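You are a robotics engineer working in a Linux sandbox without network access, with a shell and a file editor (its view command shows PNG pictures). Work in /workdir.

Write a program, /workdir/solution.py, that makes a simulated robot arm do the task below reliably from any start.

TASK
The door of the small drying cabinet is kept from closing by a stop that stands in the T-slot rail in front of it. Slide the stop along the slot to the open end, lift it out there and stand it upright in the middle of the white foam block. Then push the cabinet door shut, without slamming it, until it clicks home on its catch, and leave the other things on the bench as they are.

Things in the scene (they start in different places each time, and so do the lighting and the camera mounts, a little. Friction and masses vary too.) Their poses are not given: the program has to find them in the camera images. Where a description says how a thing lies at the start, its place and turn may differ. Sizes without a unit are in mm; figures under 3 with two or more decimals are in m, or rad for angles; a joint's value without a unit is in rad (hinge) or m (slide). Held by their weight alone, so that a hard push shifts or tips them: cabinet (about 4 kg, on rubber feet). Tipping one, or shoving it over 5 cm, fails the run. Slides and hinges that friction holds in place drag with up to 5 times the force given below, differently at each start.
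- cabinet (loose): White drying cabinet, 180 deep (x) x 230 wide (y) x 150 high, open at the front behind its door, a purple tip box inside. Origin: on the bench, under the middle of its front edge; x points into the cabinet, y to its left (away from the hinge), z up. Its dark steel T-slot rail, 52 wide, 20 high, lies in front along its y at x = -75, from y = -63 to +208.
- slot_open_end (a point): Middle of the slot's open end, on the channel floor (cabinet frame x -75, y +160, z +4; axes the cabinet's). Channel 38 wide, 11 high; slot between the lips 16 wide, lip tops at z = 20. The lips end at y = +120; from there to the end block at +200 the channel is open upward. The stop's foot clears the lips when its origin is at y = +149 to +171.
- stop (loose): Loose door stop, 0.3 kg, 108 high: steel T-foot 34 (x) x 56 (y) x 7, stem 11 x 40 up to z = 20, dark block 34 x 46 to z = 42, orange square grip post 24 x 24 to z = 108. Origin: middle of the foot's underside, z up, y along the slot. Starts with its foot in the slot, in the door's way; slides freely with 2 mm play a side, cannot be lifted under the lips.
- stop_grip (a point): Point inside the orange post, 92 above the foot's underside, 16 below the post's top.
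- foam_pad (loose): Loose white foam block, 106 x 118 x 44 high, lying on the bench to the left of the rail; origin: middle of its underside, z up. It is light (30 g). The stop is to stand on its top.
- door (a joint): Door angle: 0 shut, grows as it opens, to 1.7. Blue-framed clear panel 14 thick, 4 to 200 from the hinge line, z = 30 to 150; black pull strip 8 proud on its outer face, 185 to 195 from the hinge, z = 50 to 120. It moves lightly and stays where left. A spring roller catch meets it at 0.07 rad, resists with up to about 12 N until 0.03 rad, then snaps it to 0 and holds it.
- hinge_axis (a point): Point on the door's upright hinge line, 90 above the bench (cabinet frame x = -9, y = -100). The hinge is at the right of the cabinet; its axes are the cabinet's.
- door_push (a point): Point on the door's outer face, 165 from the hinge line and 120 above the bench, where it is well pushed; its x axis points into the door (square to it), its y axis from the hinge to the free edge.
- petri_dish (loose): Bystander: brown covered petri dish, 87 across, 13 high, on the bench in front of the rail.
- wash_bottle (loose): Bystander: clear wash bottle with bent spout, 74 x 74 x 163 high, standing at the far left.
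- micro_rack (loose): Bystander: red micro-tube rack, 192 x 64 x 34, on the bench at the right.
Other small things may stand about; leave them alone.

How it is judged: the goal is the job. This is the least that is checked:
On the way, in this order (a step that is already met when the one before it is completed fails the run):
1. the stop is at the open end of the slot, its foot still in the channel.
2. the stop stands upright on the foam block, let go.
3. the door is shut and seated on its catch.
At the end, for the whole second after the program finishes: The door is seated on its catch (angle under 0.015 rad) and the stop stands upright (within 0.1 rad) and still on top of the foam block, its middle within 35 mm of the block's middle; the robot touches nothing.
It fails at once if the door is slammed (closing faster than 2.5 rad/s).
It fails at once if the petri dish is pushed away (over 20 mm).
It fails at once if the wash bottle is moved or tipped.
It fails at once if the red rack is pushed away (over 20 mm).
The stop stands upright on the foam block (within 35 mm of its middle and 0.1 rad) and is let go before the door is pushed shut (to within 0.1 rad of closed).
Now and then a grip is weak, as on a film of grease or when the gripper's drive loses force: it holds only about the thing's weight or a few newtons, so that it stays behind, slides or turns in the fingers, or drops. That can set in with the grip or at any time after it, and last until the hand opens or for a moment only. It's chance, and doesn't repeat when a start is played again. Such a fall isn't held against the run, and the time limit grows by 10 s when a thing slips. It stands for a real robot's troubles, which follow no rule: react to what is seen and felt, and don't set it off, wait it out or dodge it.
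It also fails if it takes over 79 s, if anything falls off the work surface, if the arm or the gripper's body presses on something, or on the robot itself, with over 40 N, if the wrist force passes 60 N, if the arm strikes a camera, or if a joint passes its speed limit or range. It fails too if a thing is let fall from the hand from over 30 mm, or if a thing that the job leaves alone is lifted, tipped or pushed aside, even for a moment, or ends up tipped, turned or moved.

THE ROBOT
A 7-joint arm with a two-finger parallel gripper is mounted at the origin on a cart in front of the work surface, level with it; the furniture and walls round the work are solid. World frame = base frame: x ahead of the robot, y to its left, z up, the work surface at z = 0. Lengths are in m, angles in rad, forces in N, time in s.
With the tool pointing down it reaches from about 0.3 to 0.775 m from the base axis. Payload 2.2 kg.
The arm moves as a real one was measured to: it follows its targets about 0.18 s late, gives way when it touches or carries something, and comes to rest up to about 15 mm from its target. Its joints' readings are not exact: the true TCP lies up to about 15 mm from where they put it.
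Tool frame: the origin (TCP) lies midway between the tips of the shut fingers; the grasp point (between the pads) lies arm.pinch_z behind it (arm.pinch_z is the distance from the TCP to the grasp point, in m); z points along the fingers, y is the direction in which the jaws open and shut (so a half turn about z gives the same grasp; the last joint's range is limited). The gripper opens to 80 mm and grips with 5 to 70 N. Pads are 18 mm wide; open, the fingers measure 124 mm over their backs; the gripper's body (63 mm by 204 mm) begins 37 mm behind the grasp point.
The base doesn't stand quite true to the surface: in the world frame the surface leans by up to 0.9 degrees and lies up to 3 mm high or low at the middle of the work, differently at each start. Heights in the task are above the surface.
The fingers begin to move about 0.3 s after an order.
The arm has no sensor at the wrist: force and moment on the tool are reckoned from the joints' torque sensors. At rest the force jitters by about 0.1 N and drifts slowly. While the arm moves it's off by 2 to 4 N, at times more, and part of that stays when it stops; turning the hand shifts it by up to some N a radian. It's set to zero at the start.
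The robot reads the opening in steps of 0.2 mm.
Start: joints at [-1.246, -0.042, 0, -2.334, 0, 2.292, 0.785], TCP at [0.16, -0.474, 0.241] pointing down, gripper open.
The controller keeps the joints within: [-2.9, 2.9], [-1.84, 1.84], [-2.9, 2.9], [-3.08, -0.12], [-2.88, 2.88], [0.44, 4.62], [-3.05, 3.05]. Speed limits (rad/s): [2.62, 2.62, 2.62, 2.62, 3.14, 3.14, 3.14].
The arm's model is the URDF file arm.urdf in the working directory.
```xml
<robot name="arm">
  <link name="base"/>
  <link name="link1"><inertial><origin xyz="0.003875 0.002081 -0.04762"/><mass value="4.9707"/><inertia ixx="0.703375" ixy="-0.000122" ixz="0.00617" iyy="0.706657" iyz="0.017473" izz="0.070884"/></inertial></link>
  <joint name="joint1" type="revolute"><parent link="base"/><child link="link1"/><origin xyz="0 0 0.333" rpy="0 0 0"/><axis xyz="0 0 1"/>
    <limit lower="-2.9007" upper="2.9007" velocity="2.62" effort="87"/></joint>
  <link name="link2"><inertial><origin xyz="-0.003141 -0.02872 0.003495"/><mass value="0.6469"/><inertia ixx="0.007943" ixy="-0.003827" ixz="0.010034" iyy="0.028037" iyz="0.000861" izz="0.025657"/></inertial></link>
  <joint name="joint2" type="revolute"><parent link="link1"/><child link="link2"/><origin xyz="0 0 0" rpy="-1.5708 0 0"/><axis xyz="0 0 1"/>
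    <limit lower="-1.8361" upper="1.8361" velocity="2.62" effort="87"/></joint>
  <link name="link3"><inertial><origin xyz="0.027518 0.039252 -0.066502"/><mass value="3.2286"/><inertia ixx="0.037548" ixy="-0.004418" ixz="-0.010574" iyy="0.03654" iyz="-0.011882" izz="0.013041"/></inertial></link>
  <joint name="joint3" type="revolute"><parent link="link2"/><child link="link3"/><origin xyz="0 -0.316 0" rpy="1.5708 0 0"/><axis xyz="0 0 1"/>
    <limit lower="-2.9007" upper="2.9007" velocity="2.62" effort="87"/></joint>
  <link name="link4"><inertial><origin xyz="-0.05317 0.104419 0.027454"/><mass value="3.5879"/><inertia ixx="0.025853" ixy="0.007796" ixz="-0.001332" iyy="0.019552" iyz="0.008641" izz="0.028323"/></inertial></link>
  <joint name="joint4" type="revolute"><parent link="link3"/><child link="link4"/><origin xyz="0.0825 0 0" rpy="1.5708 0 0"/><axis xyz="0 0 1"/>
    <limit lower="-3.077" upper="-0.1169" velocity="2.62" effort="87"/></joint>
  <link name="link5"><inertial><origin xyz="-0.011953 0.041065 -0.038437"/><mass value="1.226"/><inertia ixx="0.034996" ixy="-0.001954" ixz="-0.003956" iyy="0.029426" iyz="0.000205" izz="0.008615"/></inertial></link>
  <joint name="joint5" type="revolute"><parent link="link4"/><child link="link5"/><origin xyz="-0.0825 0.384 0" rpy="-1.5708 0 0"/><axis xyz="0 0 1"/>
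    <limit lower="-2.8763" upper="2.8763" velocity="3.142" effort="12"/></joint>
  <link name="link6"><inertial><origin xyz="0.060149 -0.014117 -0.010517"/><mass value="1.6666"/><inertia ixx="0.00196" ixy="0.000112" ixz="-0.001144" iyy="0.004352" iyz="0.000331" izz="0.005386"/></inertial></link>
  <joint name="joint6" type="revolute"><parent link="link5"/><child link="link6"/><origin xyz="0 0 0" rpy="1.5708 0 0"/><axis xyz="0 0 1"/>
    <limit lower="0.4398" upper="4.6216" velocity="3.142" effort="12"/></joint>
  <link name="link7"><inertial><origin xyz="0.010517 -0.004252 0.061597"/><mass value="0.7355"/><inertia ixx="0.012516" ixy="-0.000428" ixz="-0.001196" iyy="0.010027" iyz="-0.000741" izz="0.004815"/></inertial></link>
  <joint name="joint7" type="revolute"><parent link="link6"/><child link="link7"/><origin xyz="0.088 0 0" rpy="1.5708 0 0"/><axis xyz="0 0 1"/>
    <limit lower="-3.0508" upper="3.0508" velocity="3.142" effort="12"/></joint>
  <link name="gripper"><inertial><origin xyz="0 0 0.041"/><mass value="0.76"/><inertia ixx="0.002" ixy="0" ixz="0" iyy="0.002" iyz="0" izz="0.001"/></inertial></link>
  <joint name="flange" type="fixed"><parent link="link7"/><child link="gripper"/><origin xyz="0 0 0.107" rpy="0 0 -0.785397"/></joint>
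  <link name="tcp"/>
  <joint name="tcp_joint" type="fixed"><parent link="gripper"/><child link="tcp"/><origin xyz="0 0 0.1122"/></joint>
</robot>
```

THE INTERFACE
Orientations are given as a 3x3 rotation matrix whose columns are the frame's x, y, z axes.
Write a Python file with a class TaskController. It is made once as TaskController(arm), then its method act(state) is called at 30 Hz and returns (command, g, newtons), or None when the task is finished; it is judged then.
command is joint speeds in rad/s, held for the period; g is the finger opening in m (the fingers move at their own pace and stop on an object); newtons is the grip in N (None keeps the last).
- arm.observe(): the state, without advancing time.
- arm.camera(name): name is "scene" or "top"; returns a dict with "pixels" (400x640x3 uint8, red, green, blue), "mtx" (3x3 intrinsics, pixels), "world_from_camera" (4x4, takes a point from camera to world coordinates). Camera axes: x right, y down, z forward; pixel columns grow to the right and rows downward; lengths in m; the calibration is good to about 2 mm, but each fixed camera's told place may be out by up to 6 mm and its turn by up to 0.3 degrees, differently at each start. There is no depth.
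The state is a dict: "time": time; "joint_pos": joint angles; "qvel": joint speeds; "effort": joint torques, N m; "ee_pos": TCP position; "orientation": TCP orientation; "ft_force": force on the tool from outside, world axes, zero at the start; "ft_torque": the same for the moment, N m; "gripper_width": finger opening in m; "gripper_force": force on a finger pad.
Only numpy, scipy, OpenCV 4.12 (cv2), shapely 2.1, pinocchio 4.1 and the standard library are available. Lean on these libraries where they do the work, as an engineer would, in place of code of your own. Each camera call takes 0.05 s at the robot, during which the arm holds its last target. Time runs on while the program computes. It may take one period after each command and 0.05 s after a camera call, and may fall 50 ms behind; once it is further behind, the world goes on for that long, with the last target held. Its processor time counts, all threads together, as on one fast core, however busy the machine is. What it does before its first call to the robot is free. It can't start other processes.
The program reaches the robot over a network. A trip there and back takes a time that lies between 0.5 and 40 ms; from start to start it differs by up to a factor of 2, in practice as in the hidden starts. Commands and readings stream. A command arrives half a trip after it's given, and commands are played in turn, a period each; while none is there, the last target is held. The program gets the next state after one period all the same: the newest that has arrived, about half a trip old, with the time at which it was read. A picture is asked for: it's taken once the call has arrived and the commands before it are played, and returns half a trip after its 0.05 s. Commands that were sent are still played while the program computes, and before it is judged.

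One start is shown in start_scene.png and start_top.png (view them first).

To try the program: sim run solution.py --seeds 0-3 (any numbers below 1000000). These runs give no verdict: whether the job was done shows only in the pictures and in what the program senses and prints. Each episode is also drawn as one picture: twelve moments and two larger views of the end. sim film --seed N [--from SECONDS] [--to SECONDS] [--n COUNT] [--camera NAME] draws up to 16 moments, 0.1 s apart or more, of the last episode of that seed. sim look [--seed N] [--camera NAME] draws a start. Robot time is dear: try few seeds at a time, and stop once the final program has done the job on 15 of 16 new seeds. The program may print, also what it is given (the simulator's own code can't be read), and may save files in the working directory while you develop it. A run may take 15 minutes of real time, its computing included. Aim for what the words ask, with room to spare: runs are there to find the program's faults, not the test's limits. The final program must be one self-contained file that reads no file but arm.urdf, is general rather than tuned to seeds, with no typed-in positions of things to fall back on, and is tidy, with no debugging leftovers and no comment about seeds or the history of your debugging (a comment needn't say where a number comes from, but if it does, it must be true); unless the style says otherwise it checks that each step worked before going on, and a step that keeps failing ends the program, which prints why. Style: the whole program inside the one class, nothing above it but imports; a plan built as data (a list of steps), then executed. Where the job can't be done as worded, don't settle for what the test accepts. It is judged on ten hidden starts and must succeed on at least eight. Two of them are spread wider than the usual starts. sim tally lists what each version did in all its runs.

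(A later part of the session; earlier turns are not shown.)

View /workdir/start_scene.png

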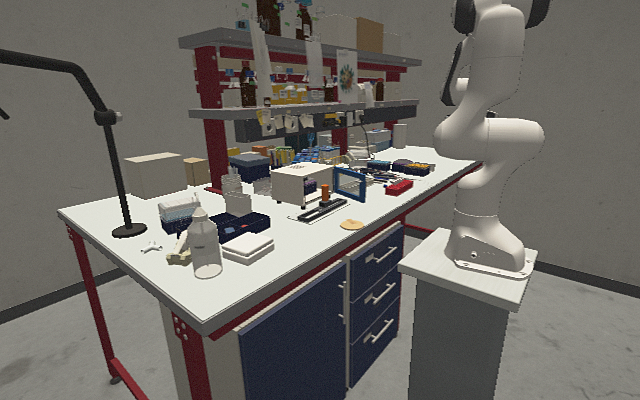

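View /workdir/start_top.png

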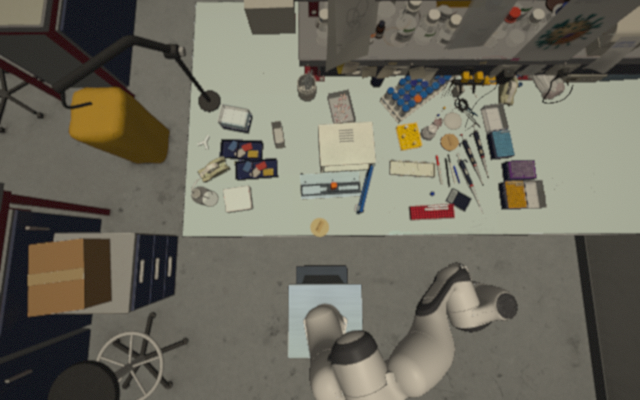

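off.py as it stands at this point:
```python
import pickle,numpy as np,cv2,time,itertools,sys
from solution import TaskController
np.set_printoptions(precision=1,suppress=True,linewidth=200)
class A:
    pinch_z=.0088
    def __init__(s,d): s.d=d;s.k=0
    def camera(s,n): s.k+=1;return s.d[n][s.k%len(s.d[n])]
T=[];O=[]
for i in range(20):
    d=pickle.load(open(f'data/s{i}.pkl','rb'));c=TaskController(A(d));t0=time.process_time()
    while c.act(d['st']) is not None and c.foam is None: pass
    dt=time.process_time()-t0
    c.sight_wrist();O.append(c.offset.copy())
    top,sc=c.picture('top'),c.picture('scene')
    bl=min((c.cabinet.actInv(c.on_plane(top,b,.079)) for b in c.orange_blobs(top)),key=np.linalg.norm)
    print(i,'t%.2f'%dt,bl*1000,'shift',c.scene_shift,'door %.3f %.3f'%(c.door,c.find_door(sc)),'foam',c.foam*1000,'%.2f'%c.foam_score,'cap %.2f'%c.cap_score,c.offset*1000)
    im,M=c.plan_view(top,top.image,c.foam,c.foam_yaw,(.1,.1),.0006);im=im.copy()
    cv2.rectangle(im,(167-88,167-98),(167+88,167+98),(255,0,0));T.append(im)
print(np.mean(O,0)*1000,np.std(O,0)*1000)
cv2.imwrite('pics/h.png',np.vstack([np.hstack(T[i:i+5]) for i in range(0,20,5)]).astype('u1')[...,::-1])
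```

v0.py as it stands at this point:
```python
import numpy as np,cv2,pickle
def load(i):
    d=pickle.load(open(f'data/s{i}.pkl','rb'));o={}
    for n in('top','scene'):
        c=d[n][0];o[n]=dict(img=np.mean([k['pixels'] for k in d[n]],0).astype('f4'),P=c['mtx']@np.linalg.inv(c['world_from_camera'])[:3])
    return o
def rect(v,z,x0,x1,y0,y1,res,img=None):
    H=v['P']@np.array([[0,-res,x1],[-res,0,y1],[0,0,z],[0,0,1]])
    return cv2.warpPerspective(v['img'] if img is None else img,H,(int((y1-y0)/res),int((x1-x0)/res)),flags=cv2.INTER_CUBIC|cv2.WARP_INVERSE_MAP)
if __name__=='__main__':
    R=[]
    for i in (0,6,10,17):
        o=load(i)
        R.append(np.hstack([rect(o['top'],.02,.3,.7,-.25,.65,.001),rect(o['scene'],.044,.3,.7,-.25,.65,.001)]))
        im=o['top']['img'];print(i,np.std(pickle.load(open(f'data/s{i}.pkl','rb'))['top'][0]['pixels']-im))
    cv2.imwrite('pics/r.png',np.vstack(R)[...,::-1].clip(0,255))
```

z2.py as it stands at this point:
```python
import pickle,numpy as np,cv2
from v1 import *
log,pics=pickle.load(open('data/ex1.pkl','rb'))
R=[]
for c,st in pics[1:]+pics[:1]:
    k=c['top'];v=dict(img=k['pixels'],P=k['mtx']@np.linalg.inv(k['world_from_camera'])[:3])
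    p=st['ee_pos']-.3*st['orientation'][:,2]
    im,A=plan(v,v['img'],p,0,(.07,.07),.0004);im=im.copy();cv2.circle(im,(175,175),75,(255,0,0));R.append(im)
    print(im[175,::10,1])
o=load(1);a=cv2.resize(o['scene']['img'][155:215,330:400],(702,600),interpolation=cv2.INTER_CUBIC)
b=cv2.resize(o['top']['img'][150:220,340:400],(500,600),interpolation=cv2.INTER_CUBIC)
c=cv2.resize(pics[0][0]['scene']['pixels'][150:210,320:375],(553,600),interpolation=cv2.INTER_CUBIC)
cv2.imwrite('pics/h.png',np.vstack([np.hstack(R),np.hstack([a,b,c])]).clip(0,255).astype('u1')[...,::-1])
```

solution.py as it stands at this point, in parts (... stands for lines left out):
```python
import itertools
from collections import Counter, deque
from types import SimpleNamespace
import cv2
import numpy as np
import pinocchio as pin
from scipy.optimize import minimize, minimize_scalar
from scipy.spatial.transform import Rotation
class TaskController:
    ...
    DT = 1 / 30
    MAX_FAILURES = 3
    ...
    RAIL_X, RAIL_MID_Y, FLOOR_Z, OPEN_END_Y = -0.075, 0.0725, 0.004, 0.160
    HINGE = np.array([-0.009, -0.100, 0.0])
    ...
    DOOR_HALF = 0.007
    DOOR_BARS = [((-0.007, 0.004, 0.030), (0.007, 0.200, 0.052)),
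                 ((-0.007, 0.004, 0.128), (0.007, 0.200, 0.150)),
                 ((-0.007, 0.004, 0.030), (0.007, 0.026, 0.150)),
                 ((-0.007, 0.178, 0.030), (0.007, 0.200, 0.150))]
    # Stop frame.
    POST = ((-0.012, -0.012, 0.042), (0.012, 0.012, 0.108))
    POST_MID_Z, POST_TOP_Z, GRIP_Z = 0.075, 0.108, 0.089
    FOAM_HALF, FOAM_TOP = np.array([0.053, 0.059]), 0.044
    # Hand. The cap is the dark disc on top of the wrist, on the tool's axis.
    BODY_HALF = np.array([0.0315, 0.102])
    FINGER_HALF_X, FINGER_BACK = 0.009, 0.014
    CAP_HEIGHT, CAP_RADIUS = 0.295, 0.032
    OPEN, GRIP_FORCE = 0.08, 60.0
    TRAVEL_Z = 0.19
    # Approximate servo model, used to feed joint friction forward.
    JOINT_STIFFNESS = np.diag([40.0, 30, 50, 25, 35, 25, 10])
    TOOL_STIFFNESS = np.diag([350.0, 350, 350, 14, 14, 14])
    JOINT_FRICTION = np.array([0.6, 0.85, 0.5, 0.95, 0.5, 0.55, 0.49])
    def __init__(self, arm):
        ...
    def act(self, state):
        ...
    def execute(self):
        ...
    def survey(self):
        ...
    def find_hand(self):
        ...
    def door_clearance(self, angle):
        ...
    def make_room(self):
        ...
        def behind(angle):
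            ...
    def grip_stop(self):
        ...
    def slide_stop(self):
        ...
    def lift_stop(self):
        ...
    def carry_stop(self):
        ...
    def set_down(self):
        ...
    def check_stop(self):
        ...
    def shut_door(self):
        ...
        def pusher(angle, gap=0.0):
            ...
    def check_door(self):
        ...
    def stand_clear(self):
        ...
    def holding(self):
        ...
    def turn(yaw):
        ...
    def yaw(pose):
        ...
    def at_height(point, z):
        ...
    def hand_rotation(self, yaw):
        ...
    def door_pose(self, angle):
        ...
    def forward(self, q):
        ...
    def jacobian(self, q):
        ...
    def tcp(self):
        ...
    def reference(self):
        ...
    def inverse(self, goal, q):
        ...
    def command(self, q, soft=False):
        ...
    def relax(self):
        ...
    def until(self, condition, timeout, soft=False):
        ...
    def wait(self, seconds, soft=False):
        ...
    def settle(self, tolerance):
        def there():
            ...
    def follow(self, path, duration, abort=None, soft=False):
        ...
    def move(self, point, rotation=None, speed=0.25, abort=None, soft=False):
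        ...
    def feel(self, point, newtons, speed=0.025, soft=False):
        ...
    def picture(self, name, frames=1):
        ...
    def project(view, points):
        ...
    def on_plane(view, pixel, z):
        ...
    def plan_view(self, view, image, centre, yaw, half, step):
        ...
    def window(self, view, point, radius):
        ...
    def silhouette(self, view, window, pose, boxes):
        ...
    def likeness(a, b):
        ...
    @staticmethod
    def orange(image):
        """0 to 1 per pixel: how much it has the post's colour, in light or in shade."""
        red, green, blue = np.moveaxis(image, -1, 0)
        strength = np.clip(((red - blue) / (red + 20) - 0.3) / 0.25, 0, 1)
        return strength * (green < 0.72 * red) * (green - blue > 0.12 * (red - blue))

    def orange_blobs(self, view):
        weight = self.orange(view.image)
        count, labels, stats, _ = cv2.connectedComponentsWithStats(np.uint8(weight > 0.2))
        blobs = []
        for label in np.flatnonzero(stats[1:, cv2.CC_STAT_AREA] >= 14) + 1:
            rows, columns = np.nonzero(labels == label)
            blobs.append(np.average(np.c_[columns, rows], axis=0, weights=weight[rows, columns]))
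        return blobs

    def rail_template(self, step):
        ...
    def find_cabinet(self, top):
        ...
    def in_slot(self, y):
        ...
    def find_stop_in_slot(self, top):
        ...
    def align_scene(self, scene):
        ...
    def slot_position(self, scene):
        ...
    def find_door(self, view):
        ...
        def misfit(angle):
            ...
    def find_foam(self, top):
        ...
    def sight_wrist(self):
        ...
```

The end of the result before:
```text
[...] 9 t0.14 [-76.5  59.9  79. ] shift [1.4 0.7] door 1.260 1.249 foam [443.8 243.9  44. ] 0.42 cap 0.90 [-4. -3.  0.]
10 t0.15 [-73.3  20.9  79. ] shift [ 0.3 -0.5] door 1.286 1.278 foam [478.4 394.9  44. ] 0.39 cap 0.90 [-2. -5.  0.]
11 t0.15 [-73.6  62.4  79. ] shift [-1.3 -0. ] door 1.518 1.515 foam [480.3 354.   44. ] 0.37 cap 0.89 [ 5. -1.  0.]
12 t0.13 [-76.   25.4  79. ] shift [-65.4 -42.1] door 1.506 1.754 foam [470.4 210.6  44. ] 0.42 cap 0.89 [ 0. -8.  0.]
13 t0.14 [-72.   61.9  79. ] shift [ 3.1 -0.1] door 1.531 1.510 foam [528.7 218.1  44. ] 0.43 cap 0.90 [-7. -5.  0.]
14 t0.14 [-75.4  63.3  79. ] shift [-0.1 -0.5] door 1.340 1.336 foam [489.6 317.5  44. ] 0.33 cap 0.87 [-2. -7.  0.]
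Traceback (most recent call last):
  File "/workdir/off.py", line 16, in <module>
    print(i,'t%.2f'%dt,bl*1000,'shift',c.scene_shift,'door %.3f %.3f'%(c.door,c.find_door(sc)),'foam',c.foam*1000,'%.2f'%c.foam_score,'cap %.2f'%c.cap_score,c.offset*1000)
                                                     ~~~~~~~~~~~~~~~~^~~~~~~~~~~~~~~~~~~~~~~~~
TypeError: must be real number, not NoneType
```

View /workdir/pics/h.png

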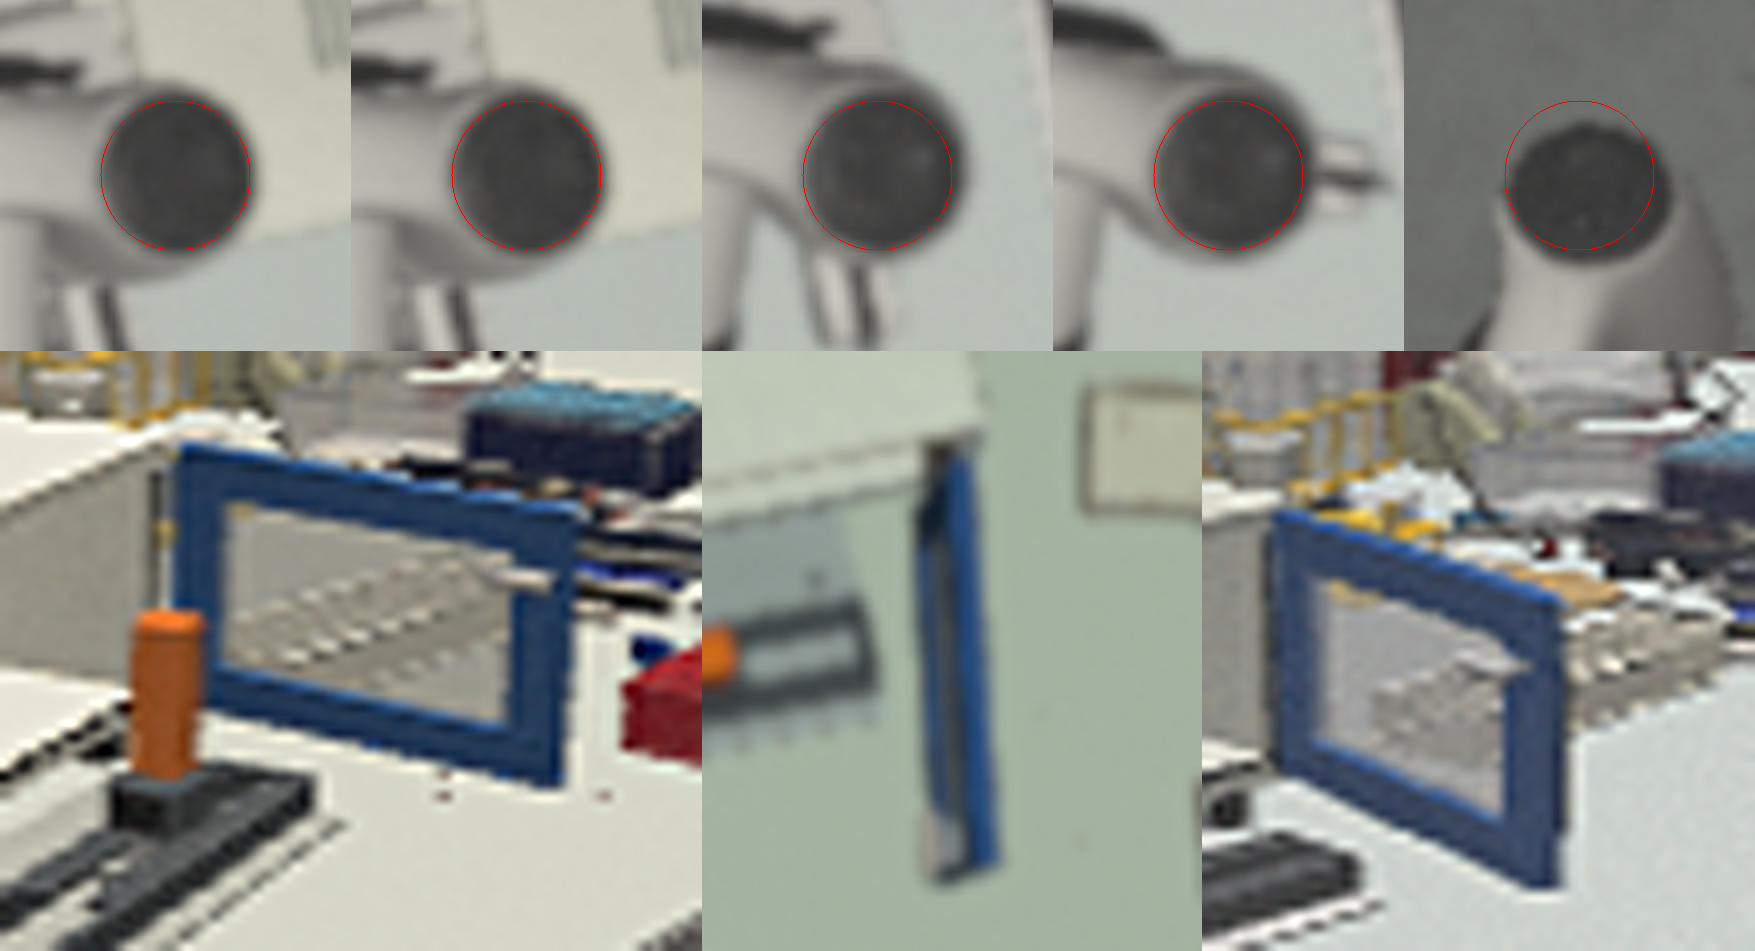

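```bash
cd /workdir; cat > col.py <<'E'
import pickle,numpy as np,cv2
from solution import TaskController
np.set_printoptions(precision=0,suppress=True,linewidth=200)
class A:
    pinch_z=.0088
    def __init__(s,d): s.d=d;s.k=0
    def camera(s,n): s.k+=1;return s.d[n][s.k%len(s.d[n])]
T=[]
for i in range(20):
    d=pickle.load(open(f'data/s{i}.pkl','rb'));c=TaskController(A(d))
    top,sc=c.picture('top'),c.picture('scene');c.cabinet=c.find_cabinet(top)
    p=c.in_slot(.04).act(np.array([0,0,.075]));row=[];o=[]
    for v in(top,sc):
        im=v.image[c.window(v,p,18)];w=(im[...,0]-im[...,2]);m=w>.6*w.max();o+=[np.median(im[m],0),im.reshape(-1,3)[w.argmax()]]
        row.append(cv2.resize(np.vstack([im,np.repeat(c.orange(im)[...,None]*255,3,2)]),None,fx=5,fy=5,interpolation=0))
    print(i,*o);T.append(np.hstack(row))
cv2.imwrite('pics/h.png',np.vstack([np.hstack(T[i:i+5]) for i in range(0,20,5)]).astype('u1')[...,::-1])
E
python3 col.py
```

View /workdir/pics/h.png

```text
0 [200. 105.  37.] [216. 112.  31.] [240. 130.  68.] [251. 140.  68.]
1 [186. 100.  28.] [204. 107.  25.] [225. 116.  45.] [251. 125.  43.]
2 [197. 106.  30.] [213. 115.  26.] [182.  94.  42.] [233. 107.  34.]
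3 [207. 110.  44.] [224. 118.  39.] [232. 121.  52.] [255. 120.  45.]
4 [172. 111.  40.] [188. 121.  36.] [237. 133.  69.] [255. 142.  68.]
5 [172. 116.  41.] [188. 126.  39.] [247. 138.  61.] [255. 163.  60.]
6 [164. 113.  60.] [182. 126.  62.] [238. 128.  63.] [246. 131.  56.]
7 [172. 122.  42.] [190. 129.  36.] [246. 137.  66.] [254. 153.  65.]
8 [175. 114.  39.] [195. 125.  33.] [246. 146.  74.] [255. 155.  73.]
9 [174. 129.  51.] [190. 135.  49.] [244. 138.  62.] [253. 138.  57.]
10 [198. 114.  58.] [217. 121.  58.] [220. 120.  66.] [240. 121.  62.]
11 [170.  88.  24.] [188.  93.  23.] [162.  84.  36.] [233. 117.  45.]
12 [173. 113.  39.] [188. 123.  37.] [244. 146.  88.] [255. 150.  85.]
13 [180. 116.  59.] [191. 118.  57.] [216. 109.  44.] [238. 118.  42.]
14 [199. 106.  36.] [214. 114.  34.] [215. 116.  64.] [231. 128.  62.]
15 [173. 128.  71.] [189. 137.  69.] [238. 134.  50.] [255. 137.  46.]
16 [192. 115.  40.] [207. 124.  38.] [242. 132.  58.] [255. 140.  53.]
17 [165.  99.  54.] [177. 103.  52.] [235. 108.  42.] [247. 111.  35.]
18 [195. 103.  36.] [212. 110.  31.] [238. 129.  67.] [255. 133.  62.]
19 [179. 106.  56.] [194. 110.  51.] [202. 102.  42.] [222. 114.  44.]
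```

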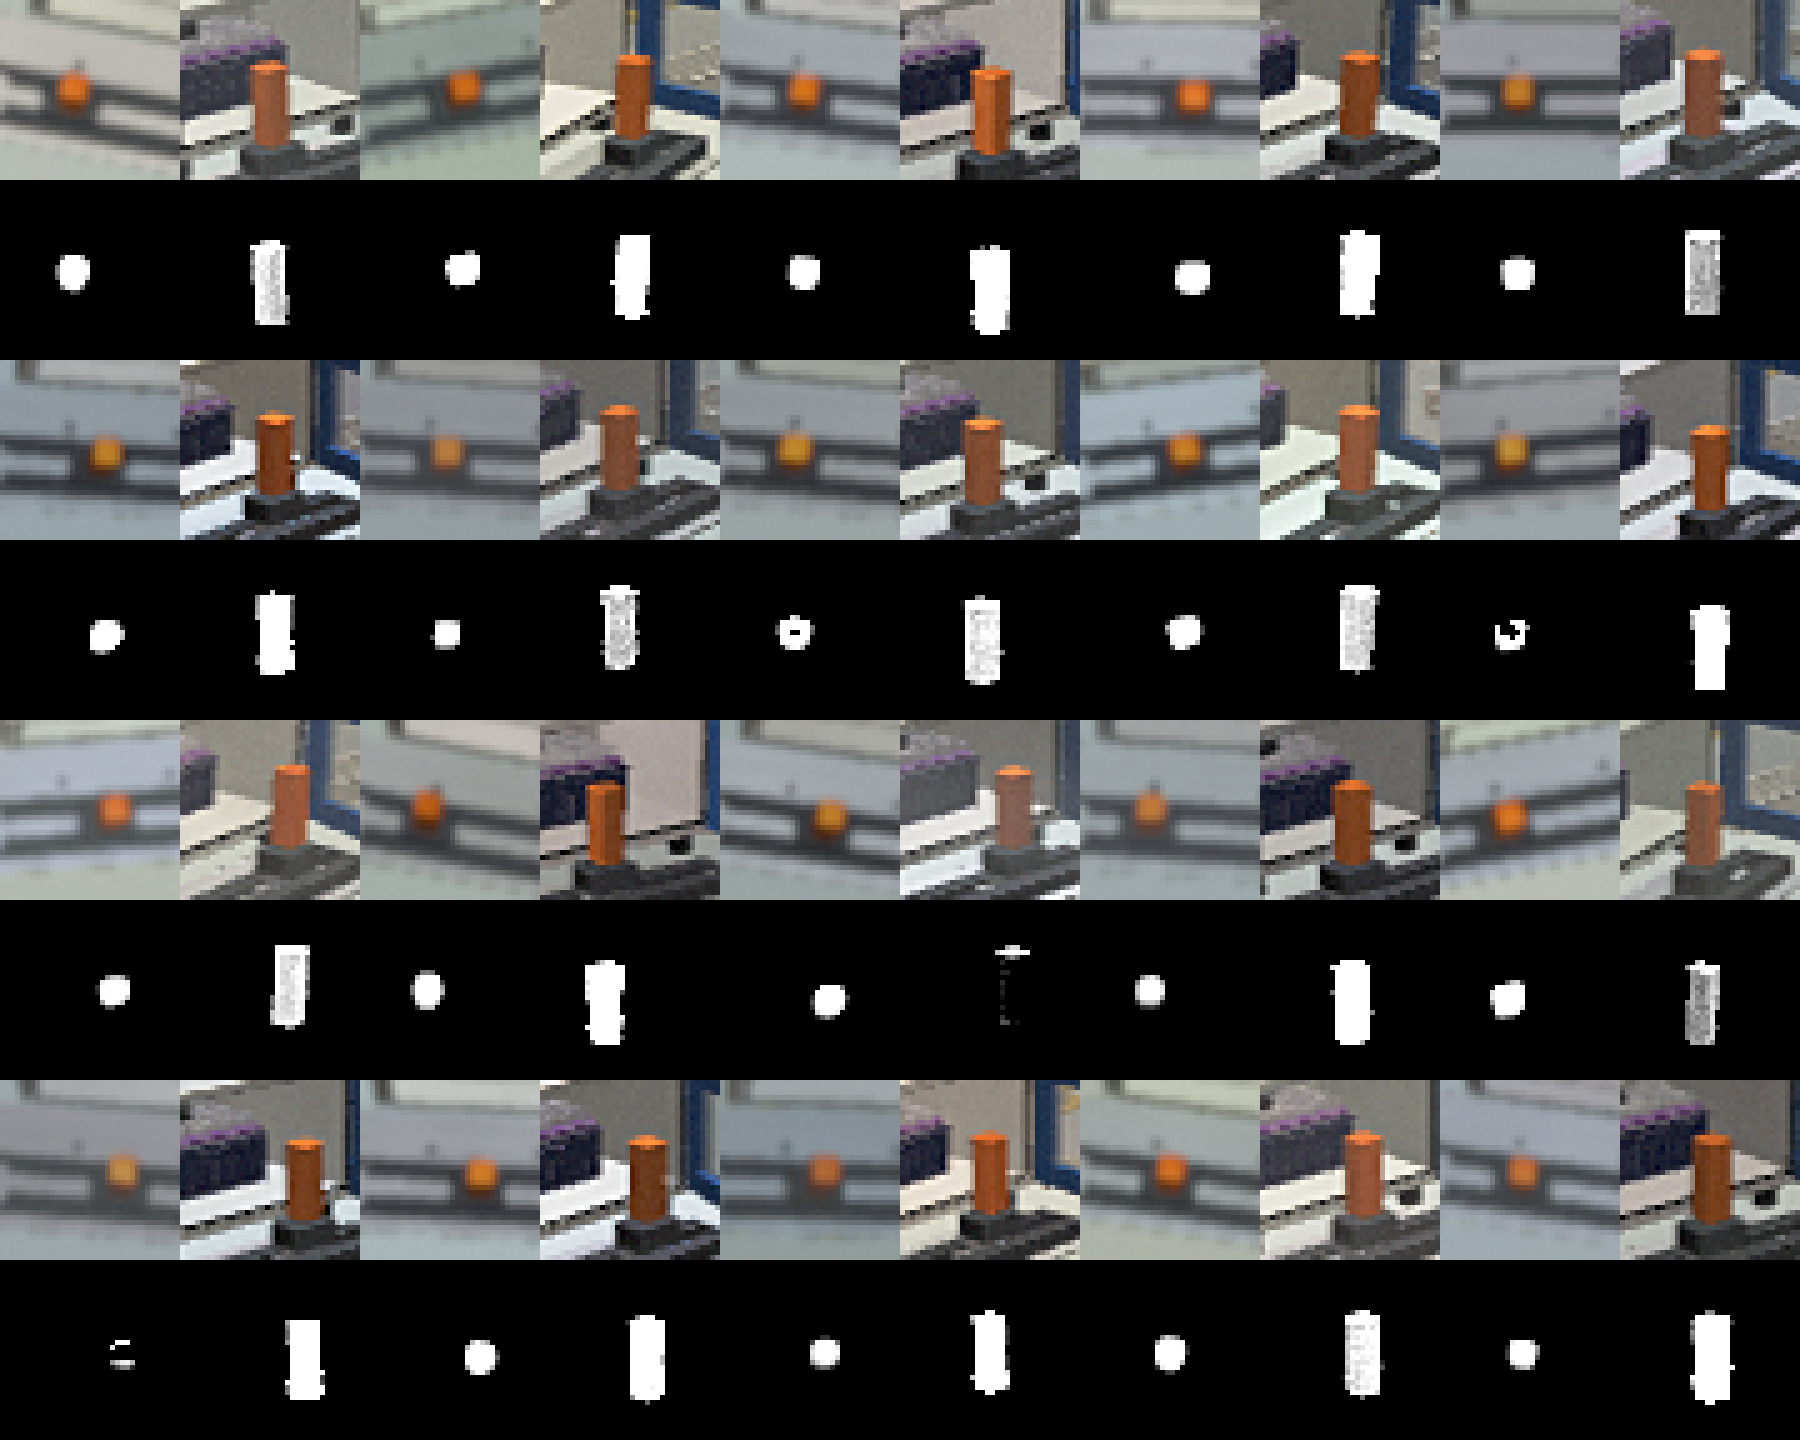

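```bash
cd /workdir; python3 - <<'E'
s=open('solution.py').read()
a=s.index("        strength = np.clip(((red");b=s.index("    def orange_blobs")
s=s[:a]+"""        strength = np.minimum((red - green - 15) / 20, (red - blue - 25) / 30)
        return np.clip(strength, 0, 1) * (green - blue > 0.12 * (red - blue))

"""+s[b:]
open('solution.py','w').write(s)
E
python3 col.py >/dev/null; cp pics/h.png pics/h2.png; OMP_NUM_THREADS=1 python3 off.py | grep -v survey
```

View /workdir/pics/h.png

View /workdir/pics/h2.png

```text
0 t0.15 [-73.4  60.5  79. ] shift [2.7 0.2] door 1.415 1.404 foam [488.3 339.6  44. ] 0.27 cap 0.91 [-3. -3.  0.]
1 t0.14 [-72.2  33.6  79. ] shift [-0.9  0.6] door 1.412 1.405 foam [481.5 393.2  44. ] 0.39 cap 0.92 [  1. -11.   0.]
2 t0.13 [-74.1  50.4  79. ] shift [0.8 2.4] door 1.338 1.337 foam [472.1 358.1  44. ] 0.40 cap 0.89 [-5. -2.  0.]
3 t0.14 [-75.2  23.8  79. ] shift [-1.4  0.1] door 1.470 1.467 foam [452.2 338.1  44. ] 0.35 cap 0.91 [-2.  4.  0.]
4 t0.13 [-73.  55.  79.] shift [ 0.  -1.9] door 1.255 1.243 foam [501.6 414.9  44. ] 0.37 cap 0.89 [  2. -10.   0.]
5 t0.14 [-73.5  30.5  79. ] shift [-1.5 -0.4] door 1.272 1.267 foam [464.3 283.6  44. ] 0.42 cap 0.87 [ 0. -4.  0.]
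6 t0.13 [-72.1  45.8  79. ] shift [-2.3 -1.5] door 1.456 1.446 foam [441.3 377.1  44. ] 0.37 cap 0.91 [-1. -0.  0.]
7 t0.13 [-74.  57.  79.] shift [0.8 0.2] door 1.503 1.478 foam [495.  304.7  44. ] 0.44 cap 0.90 [-2. -1.  0.]
8 t0.16 [-73.8  33.1  79. ] shift [-0.3 -1.6] door 1.284 1.277 foam [451.2 292.7  44. ] 0.31 cap 0.89 [-1.  3.  0.]
9 t0.14 [-72.7  59.2  79. ] shift [1.3 0.5] door 1.260 1.249 foam [443.8 243.9  44. ] 0.42 cap 0.90 [-4. -3.  0.]
10 t0.15 [-73.6  21.6  79. ] shift [ 0.3 -0.4] door 1.285 1.286 foam [478.4 394.9  44. ] 0.39 cap 0.90 [-2. -5.  0.]
11 t0.15 [-72.1  62.8  79. ] shift [-1.2  0.2] door 1.518 1.514 foam [480.2 354.   44. ] 0.37 cap 0.89 [ 5. -1.  0.]
12 t0.14 [-73.8  25.3  79. ] shift [ 0.8 -1.7] door 1.508 1.505 foam [470.4 210.6  44. ] 0.42 cap 0.89 [ 0. -8.  0.]
13 t0.14 [-71.8  61.6  79. ] shift [ 3.2 -0.2] door 1.530 1.514 foam [528.7 218.1  44. ] 0.43 cap 0.90 [-7. -5.  0.]
14 t0.16 [-74.8  63.1  79. ] shift [-0.3 -0.1] door 1.340 1.344 foam [489.6 317.5  44. ] 0.33 cap 0.87 [-2. -7.  0.]
15 t0.15 [-71.3  16.7  79. ] shift [2.  1.6] door 1.311 1.295 foam [458.7 231.9  44. ] 0.36 cap 0.88 [-4. -2.  0.]
16 t0.14 [-72.8  15.   79. ] shift [-2.1  1.5] door 1.261 1.260 foam [461.7 332.9  44. ] 0.43 cap 0.92 [5. 2. 0.]
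17 t0.14 [-71.8  31.   79. ] shift [-2.7 -0.7] door 1.479 1.461 foam [454.9 213.   44. ] 0.31 cap 0.91 [ 4. -6.  0.]
18 t0.14 [-74.3  42.4  79. ] shift [ 2.4 -0.1] door 1.394 1.383 foam [474.6 289.8  44. ] 0.37 cap 0.89 [ -6. -10.   0.]
19 t0.14 [-74.   50.1  79. ] shift [1.9 0.2] door 1.354 1.340 foam [467.9 449.4  44. ] 0.43 cap 0.88 [ -7. -10.   0.]
[-1.5 -4.   0. ] [3.5 4.4 0. ]
```

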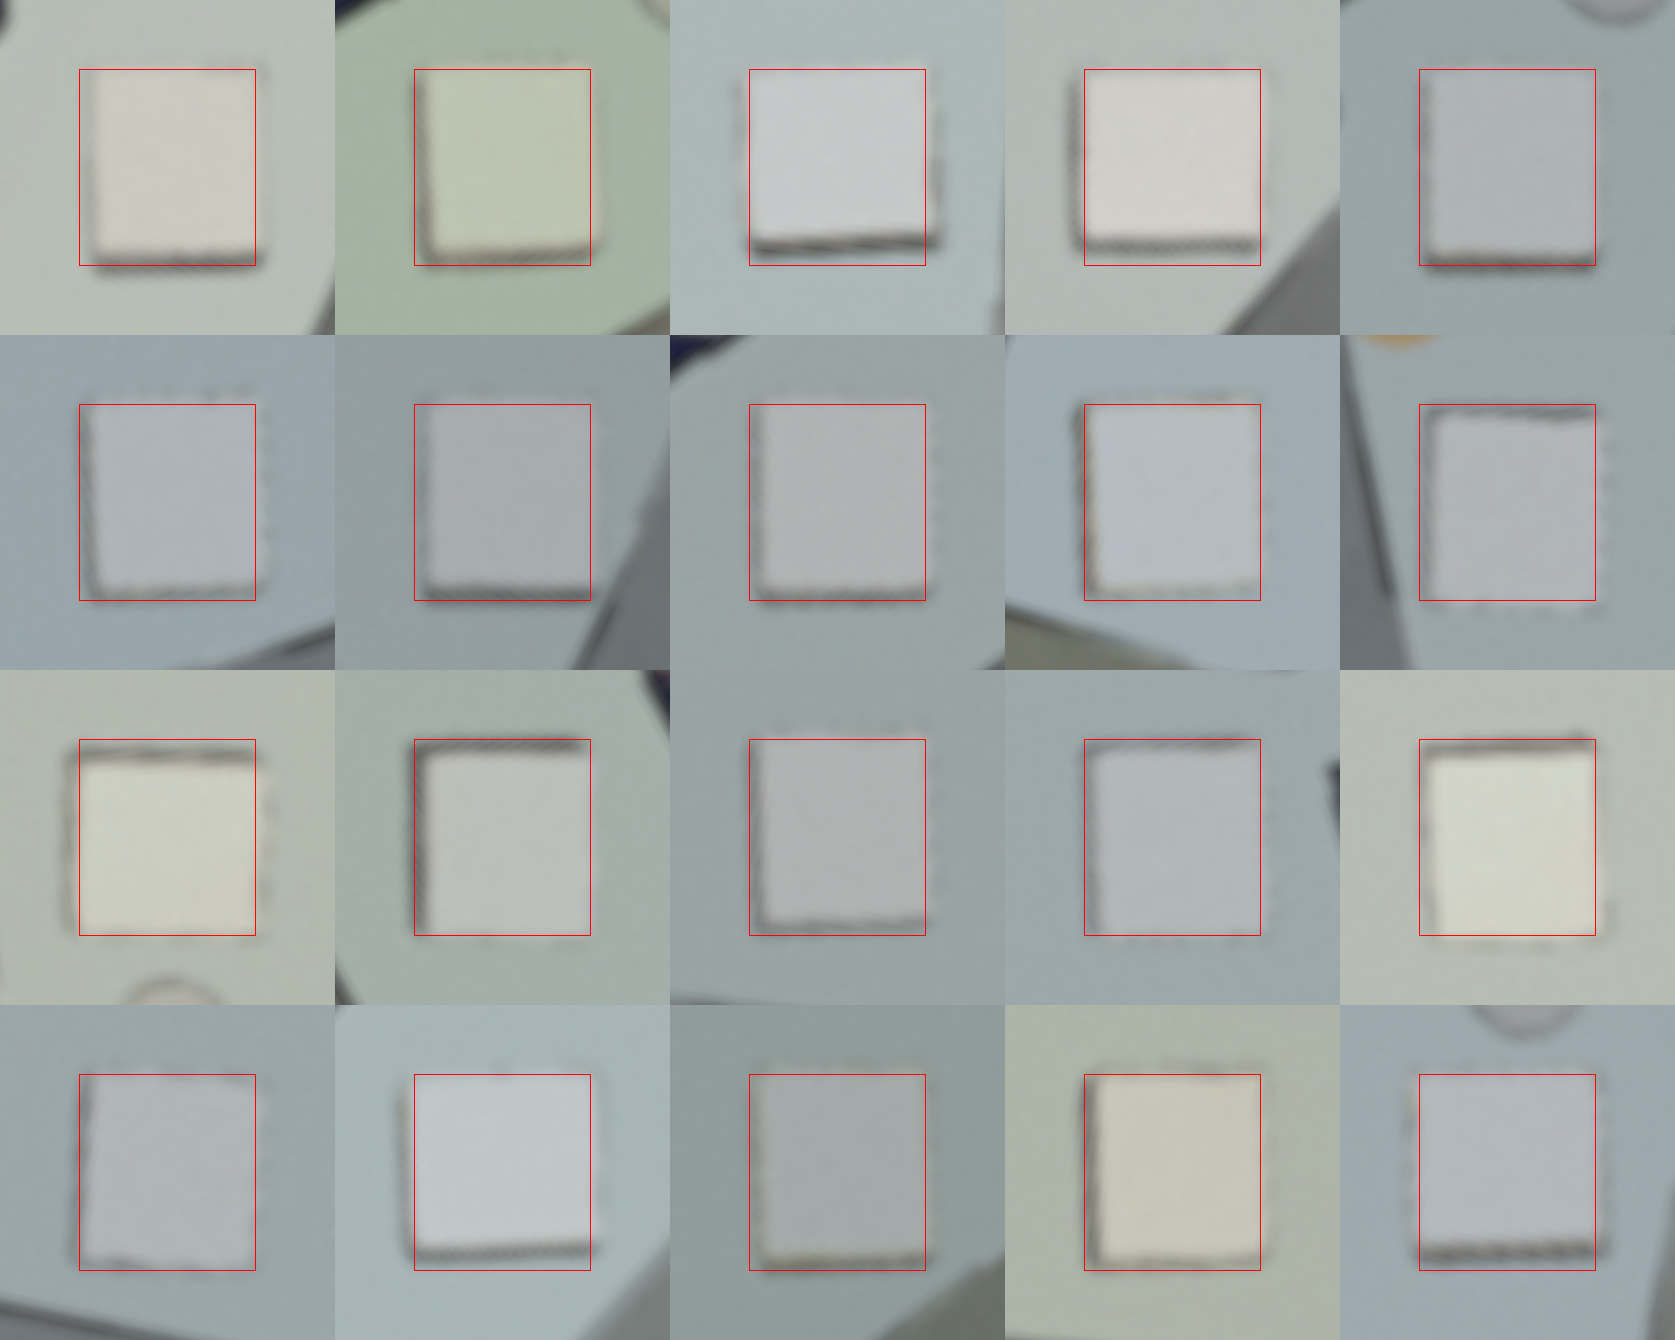

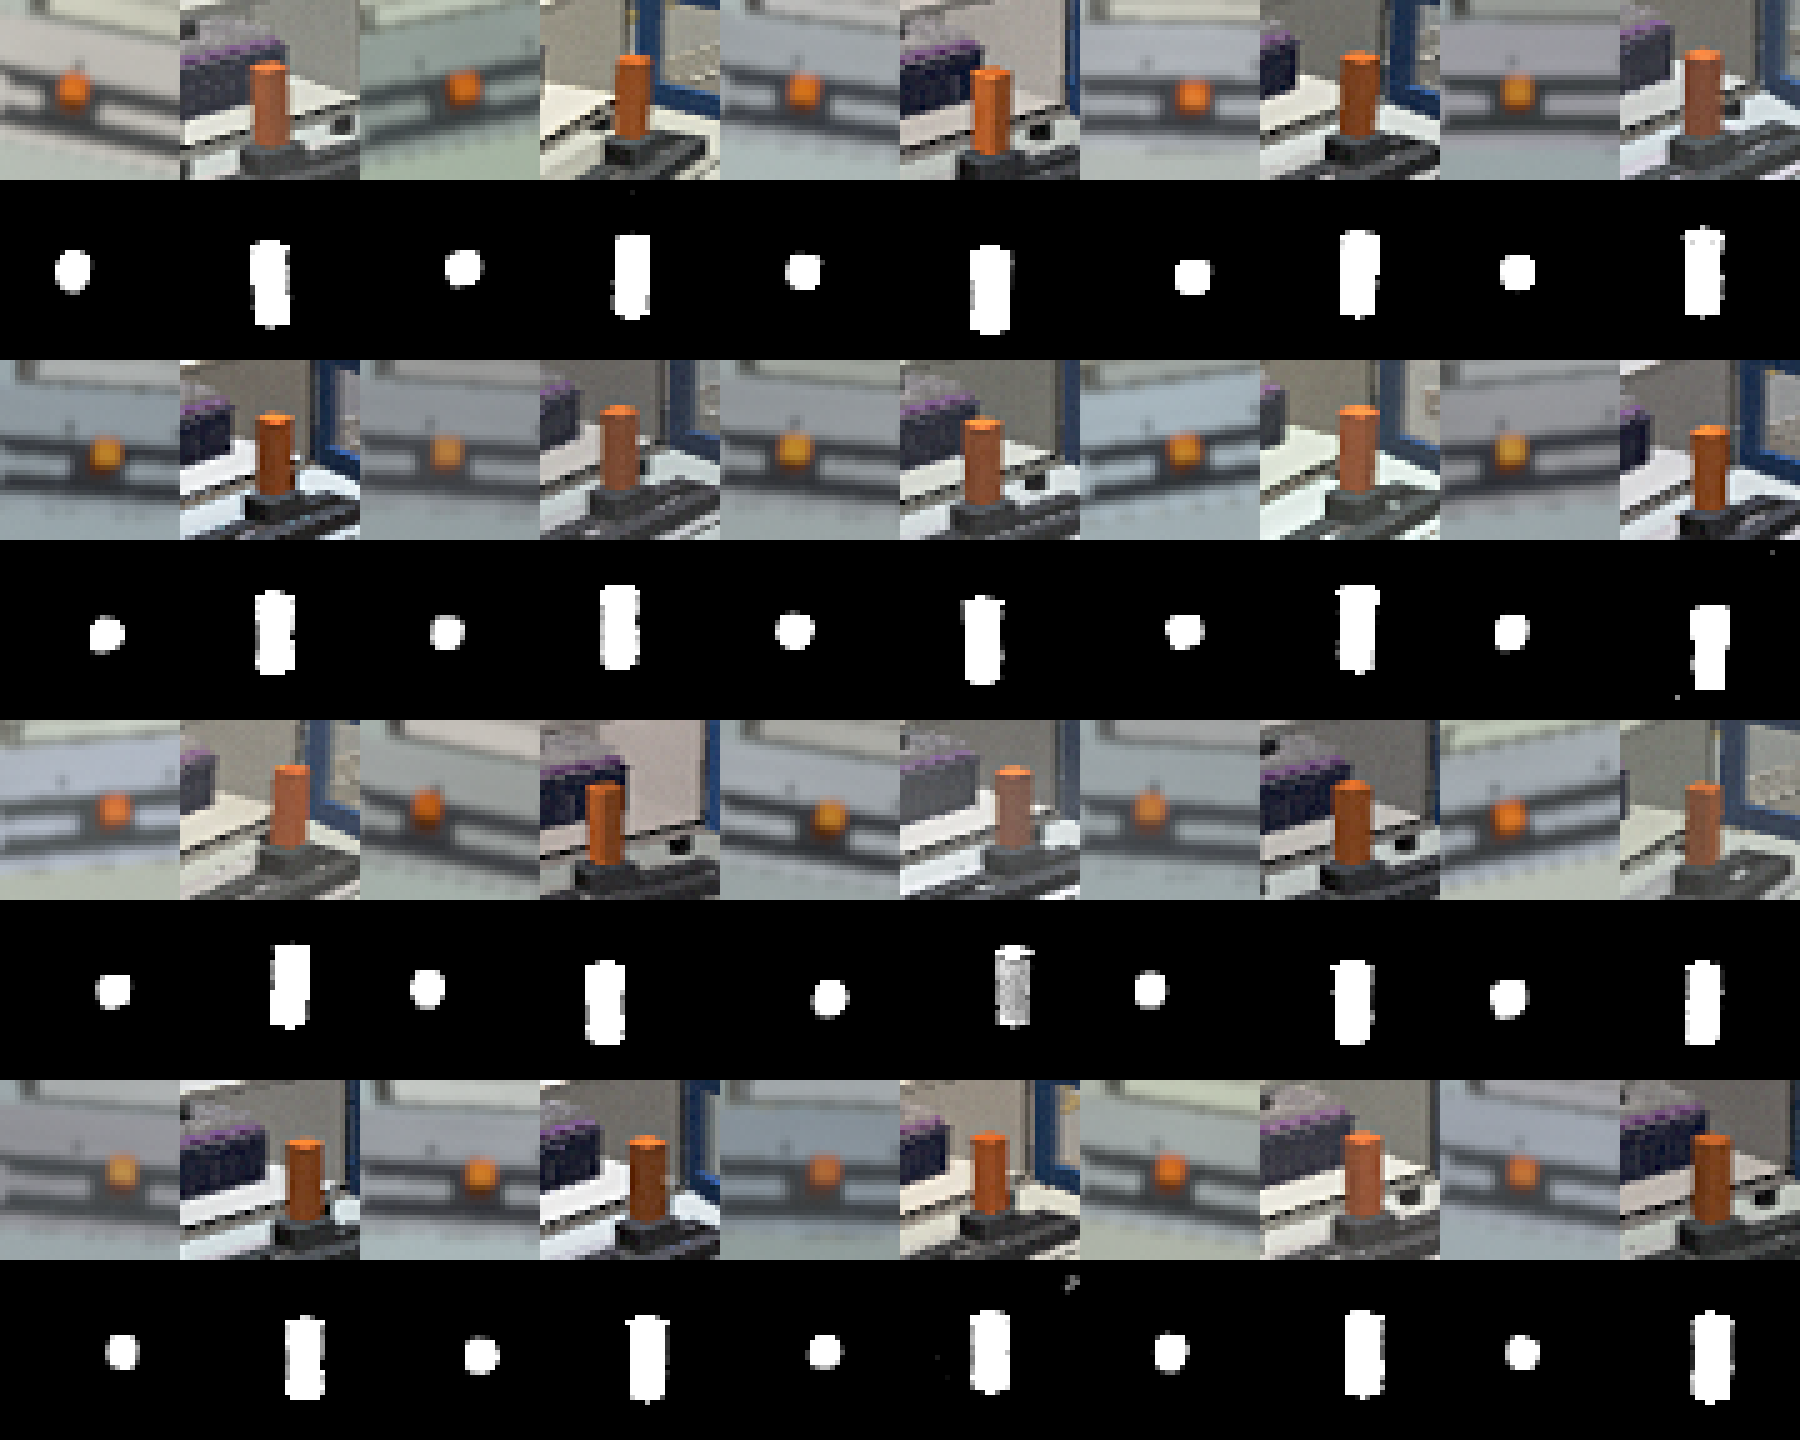

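```bash
cd /workdir; sed -i 's/CAP_HEIGHT, CAP_RADIUS = 0.295/CAP_HEIGHT, CAP_RADIUS = 0.289/' solution.py
cat > wrap.txt <<'E'


import pickle
_Base = TaskController
class _Arm:
    def __init__(s, arm, c): s.a, s.c, s.pinch_z = arm, c, arm.pinch_z
    def camera(s, n):
        r = s.a.camera(n); s.c._pics.append((n, r, s.c.state, s.c.offset.copy(), s.c.scene_shift)); return r
class TaskController(_Base):
    def __init__(s, arm):
        s._pics, s._log = [], []
        super().__init__(_Arm(arm, s))
    def act(s, st):
        r = super().act(st)
        s._log.append((st, s.reference().translation.copy(), s.tcp().translation.copy(), s.trim.copy(), s.q_ref.copy()))
        if r is not None and 'HOOK' in globals(): r = HOOK(s, st, r)
        if r is None or (st['time'] > 78 and not hasattr(s, '_d')):
            s._d = 1
            n = 'data/r%d.pkl' % (int(np.abs(s._pics[0][1]['world_from_camera'][:3, 3]).sum() * 1e7) % 1000000)
            pickle.dump(dict(log=s._log, pics=s._pics, cab=s.cabinet, foam=s.foam, stop=s.stop, door=s.door), open(n, 'wb'))
            print('FILE', n, 'offset', (s.offset * 1000).round(1), 'door %.3f' % s.door)
        return r
E
cat > go.sh <<'E'
#!/bin/bash
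cat solution.py wrap.txt $2 > dev.py
sim run dev.py --seeds $1 | tee run.log
python3 - <<'P'
import re,os
for l in open('run.log'):
    m=re.match(r'seed (\d+)',l)
    if m: s=m[1]
    m=re.search(r'FILE (\S+)',l)
    if m and os.path.exists(m[1]): os.rename(m[1],f'data/run{s}.pkl')
P
E
chmod +x go.sh
cat > pl.py <<'E'
import pickle,sys,numpy as np,matplotlib;matplotlib.use('Agg');import matplotlib.pyplot as P
E
python3 pl.py 2>&1 | tail -1; ./go.sh 15-16
```

```text
ModuleNotFoundError: No module named 'matplotlib'
seed 15: ran (39.93 s, 0.11 s of it while the program computed)
  peaks (forces smoothed over 0.04 s; joint_speed as a share of its limit): {'wrist_N': 20.49, 'joint_speed': 0.37}
  printed:
      0.0 s  survey the bench: done
      5.9 s  find the hand: done
      9.2 s  make room beside the door: done
     13.0 s  grip the stop: done
     16.0 s  slide the stop to the open end: done
     18.4 s  lift the stop: done
     21.6 s  carry the stop to the foam: done
     25.0 s  stand the stop on the foam: done
     26.8 s  check the stop: done
     36.8 s  push the door shut: done
     38.5 s  check the door: the door is not on its catch
    FILE data/r334784.pkl offset [-3.  -3.   5.2] door 0.051
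seed 16: ran (40.78 s, 0.11 s of it while the program computed)
  peaks (forces smoothed over 0.04 s; joint_speed as a share of its limit): {'wrist_N': 19.7, 'joint_speed': 0.36}
  printed:
      0.0 s  survey the bench: done
      6.0 s  find the hand: done
      9.2 s  make room beside the door: done
     13.1 s  grip the stop: done
     17.0 s  slide the stop to the open end: done
     19.4 s  lift the stop: done
     22.3 s  carry the stop to the foam: done
     25.6 s  stand the stop on the foam: done
     27.7 s  check the stop: done
     37.6 s  push the door shut: done
     39.3 s  check the door: the door is not on its catch
    FILE data/r65323.pkl offset [ 3.   2.  10.8] door 0.053
seed 15 drawn, picture: /workdir/pics/film_23_15.png
seed 16 drawn, picture: /workdir/pics/film_23_16.png
2 run
```

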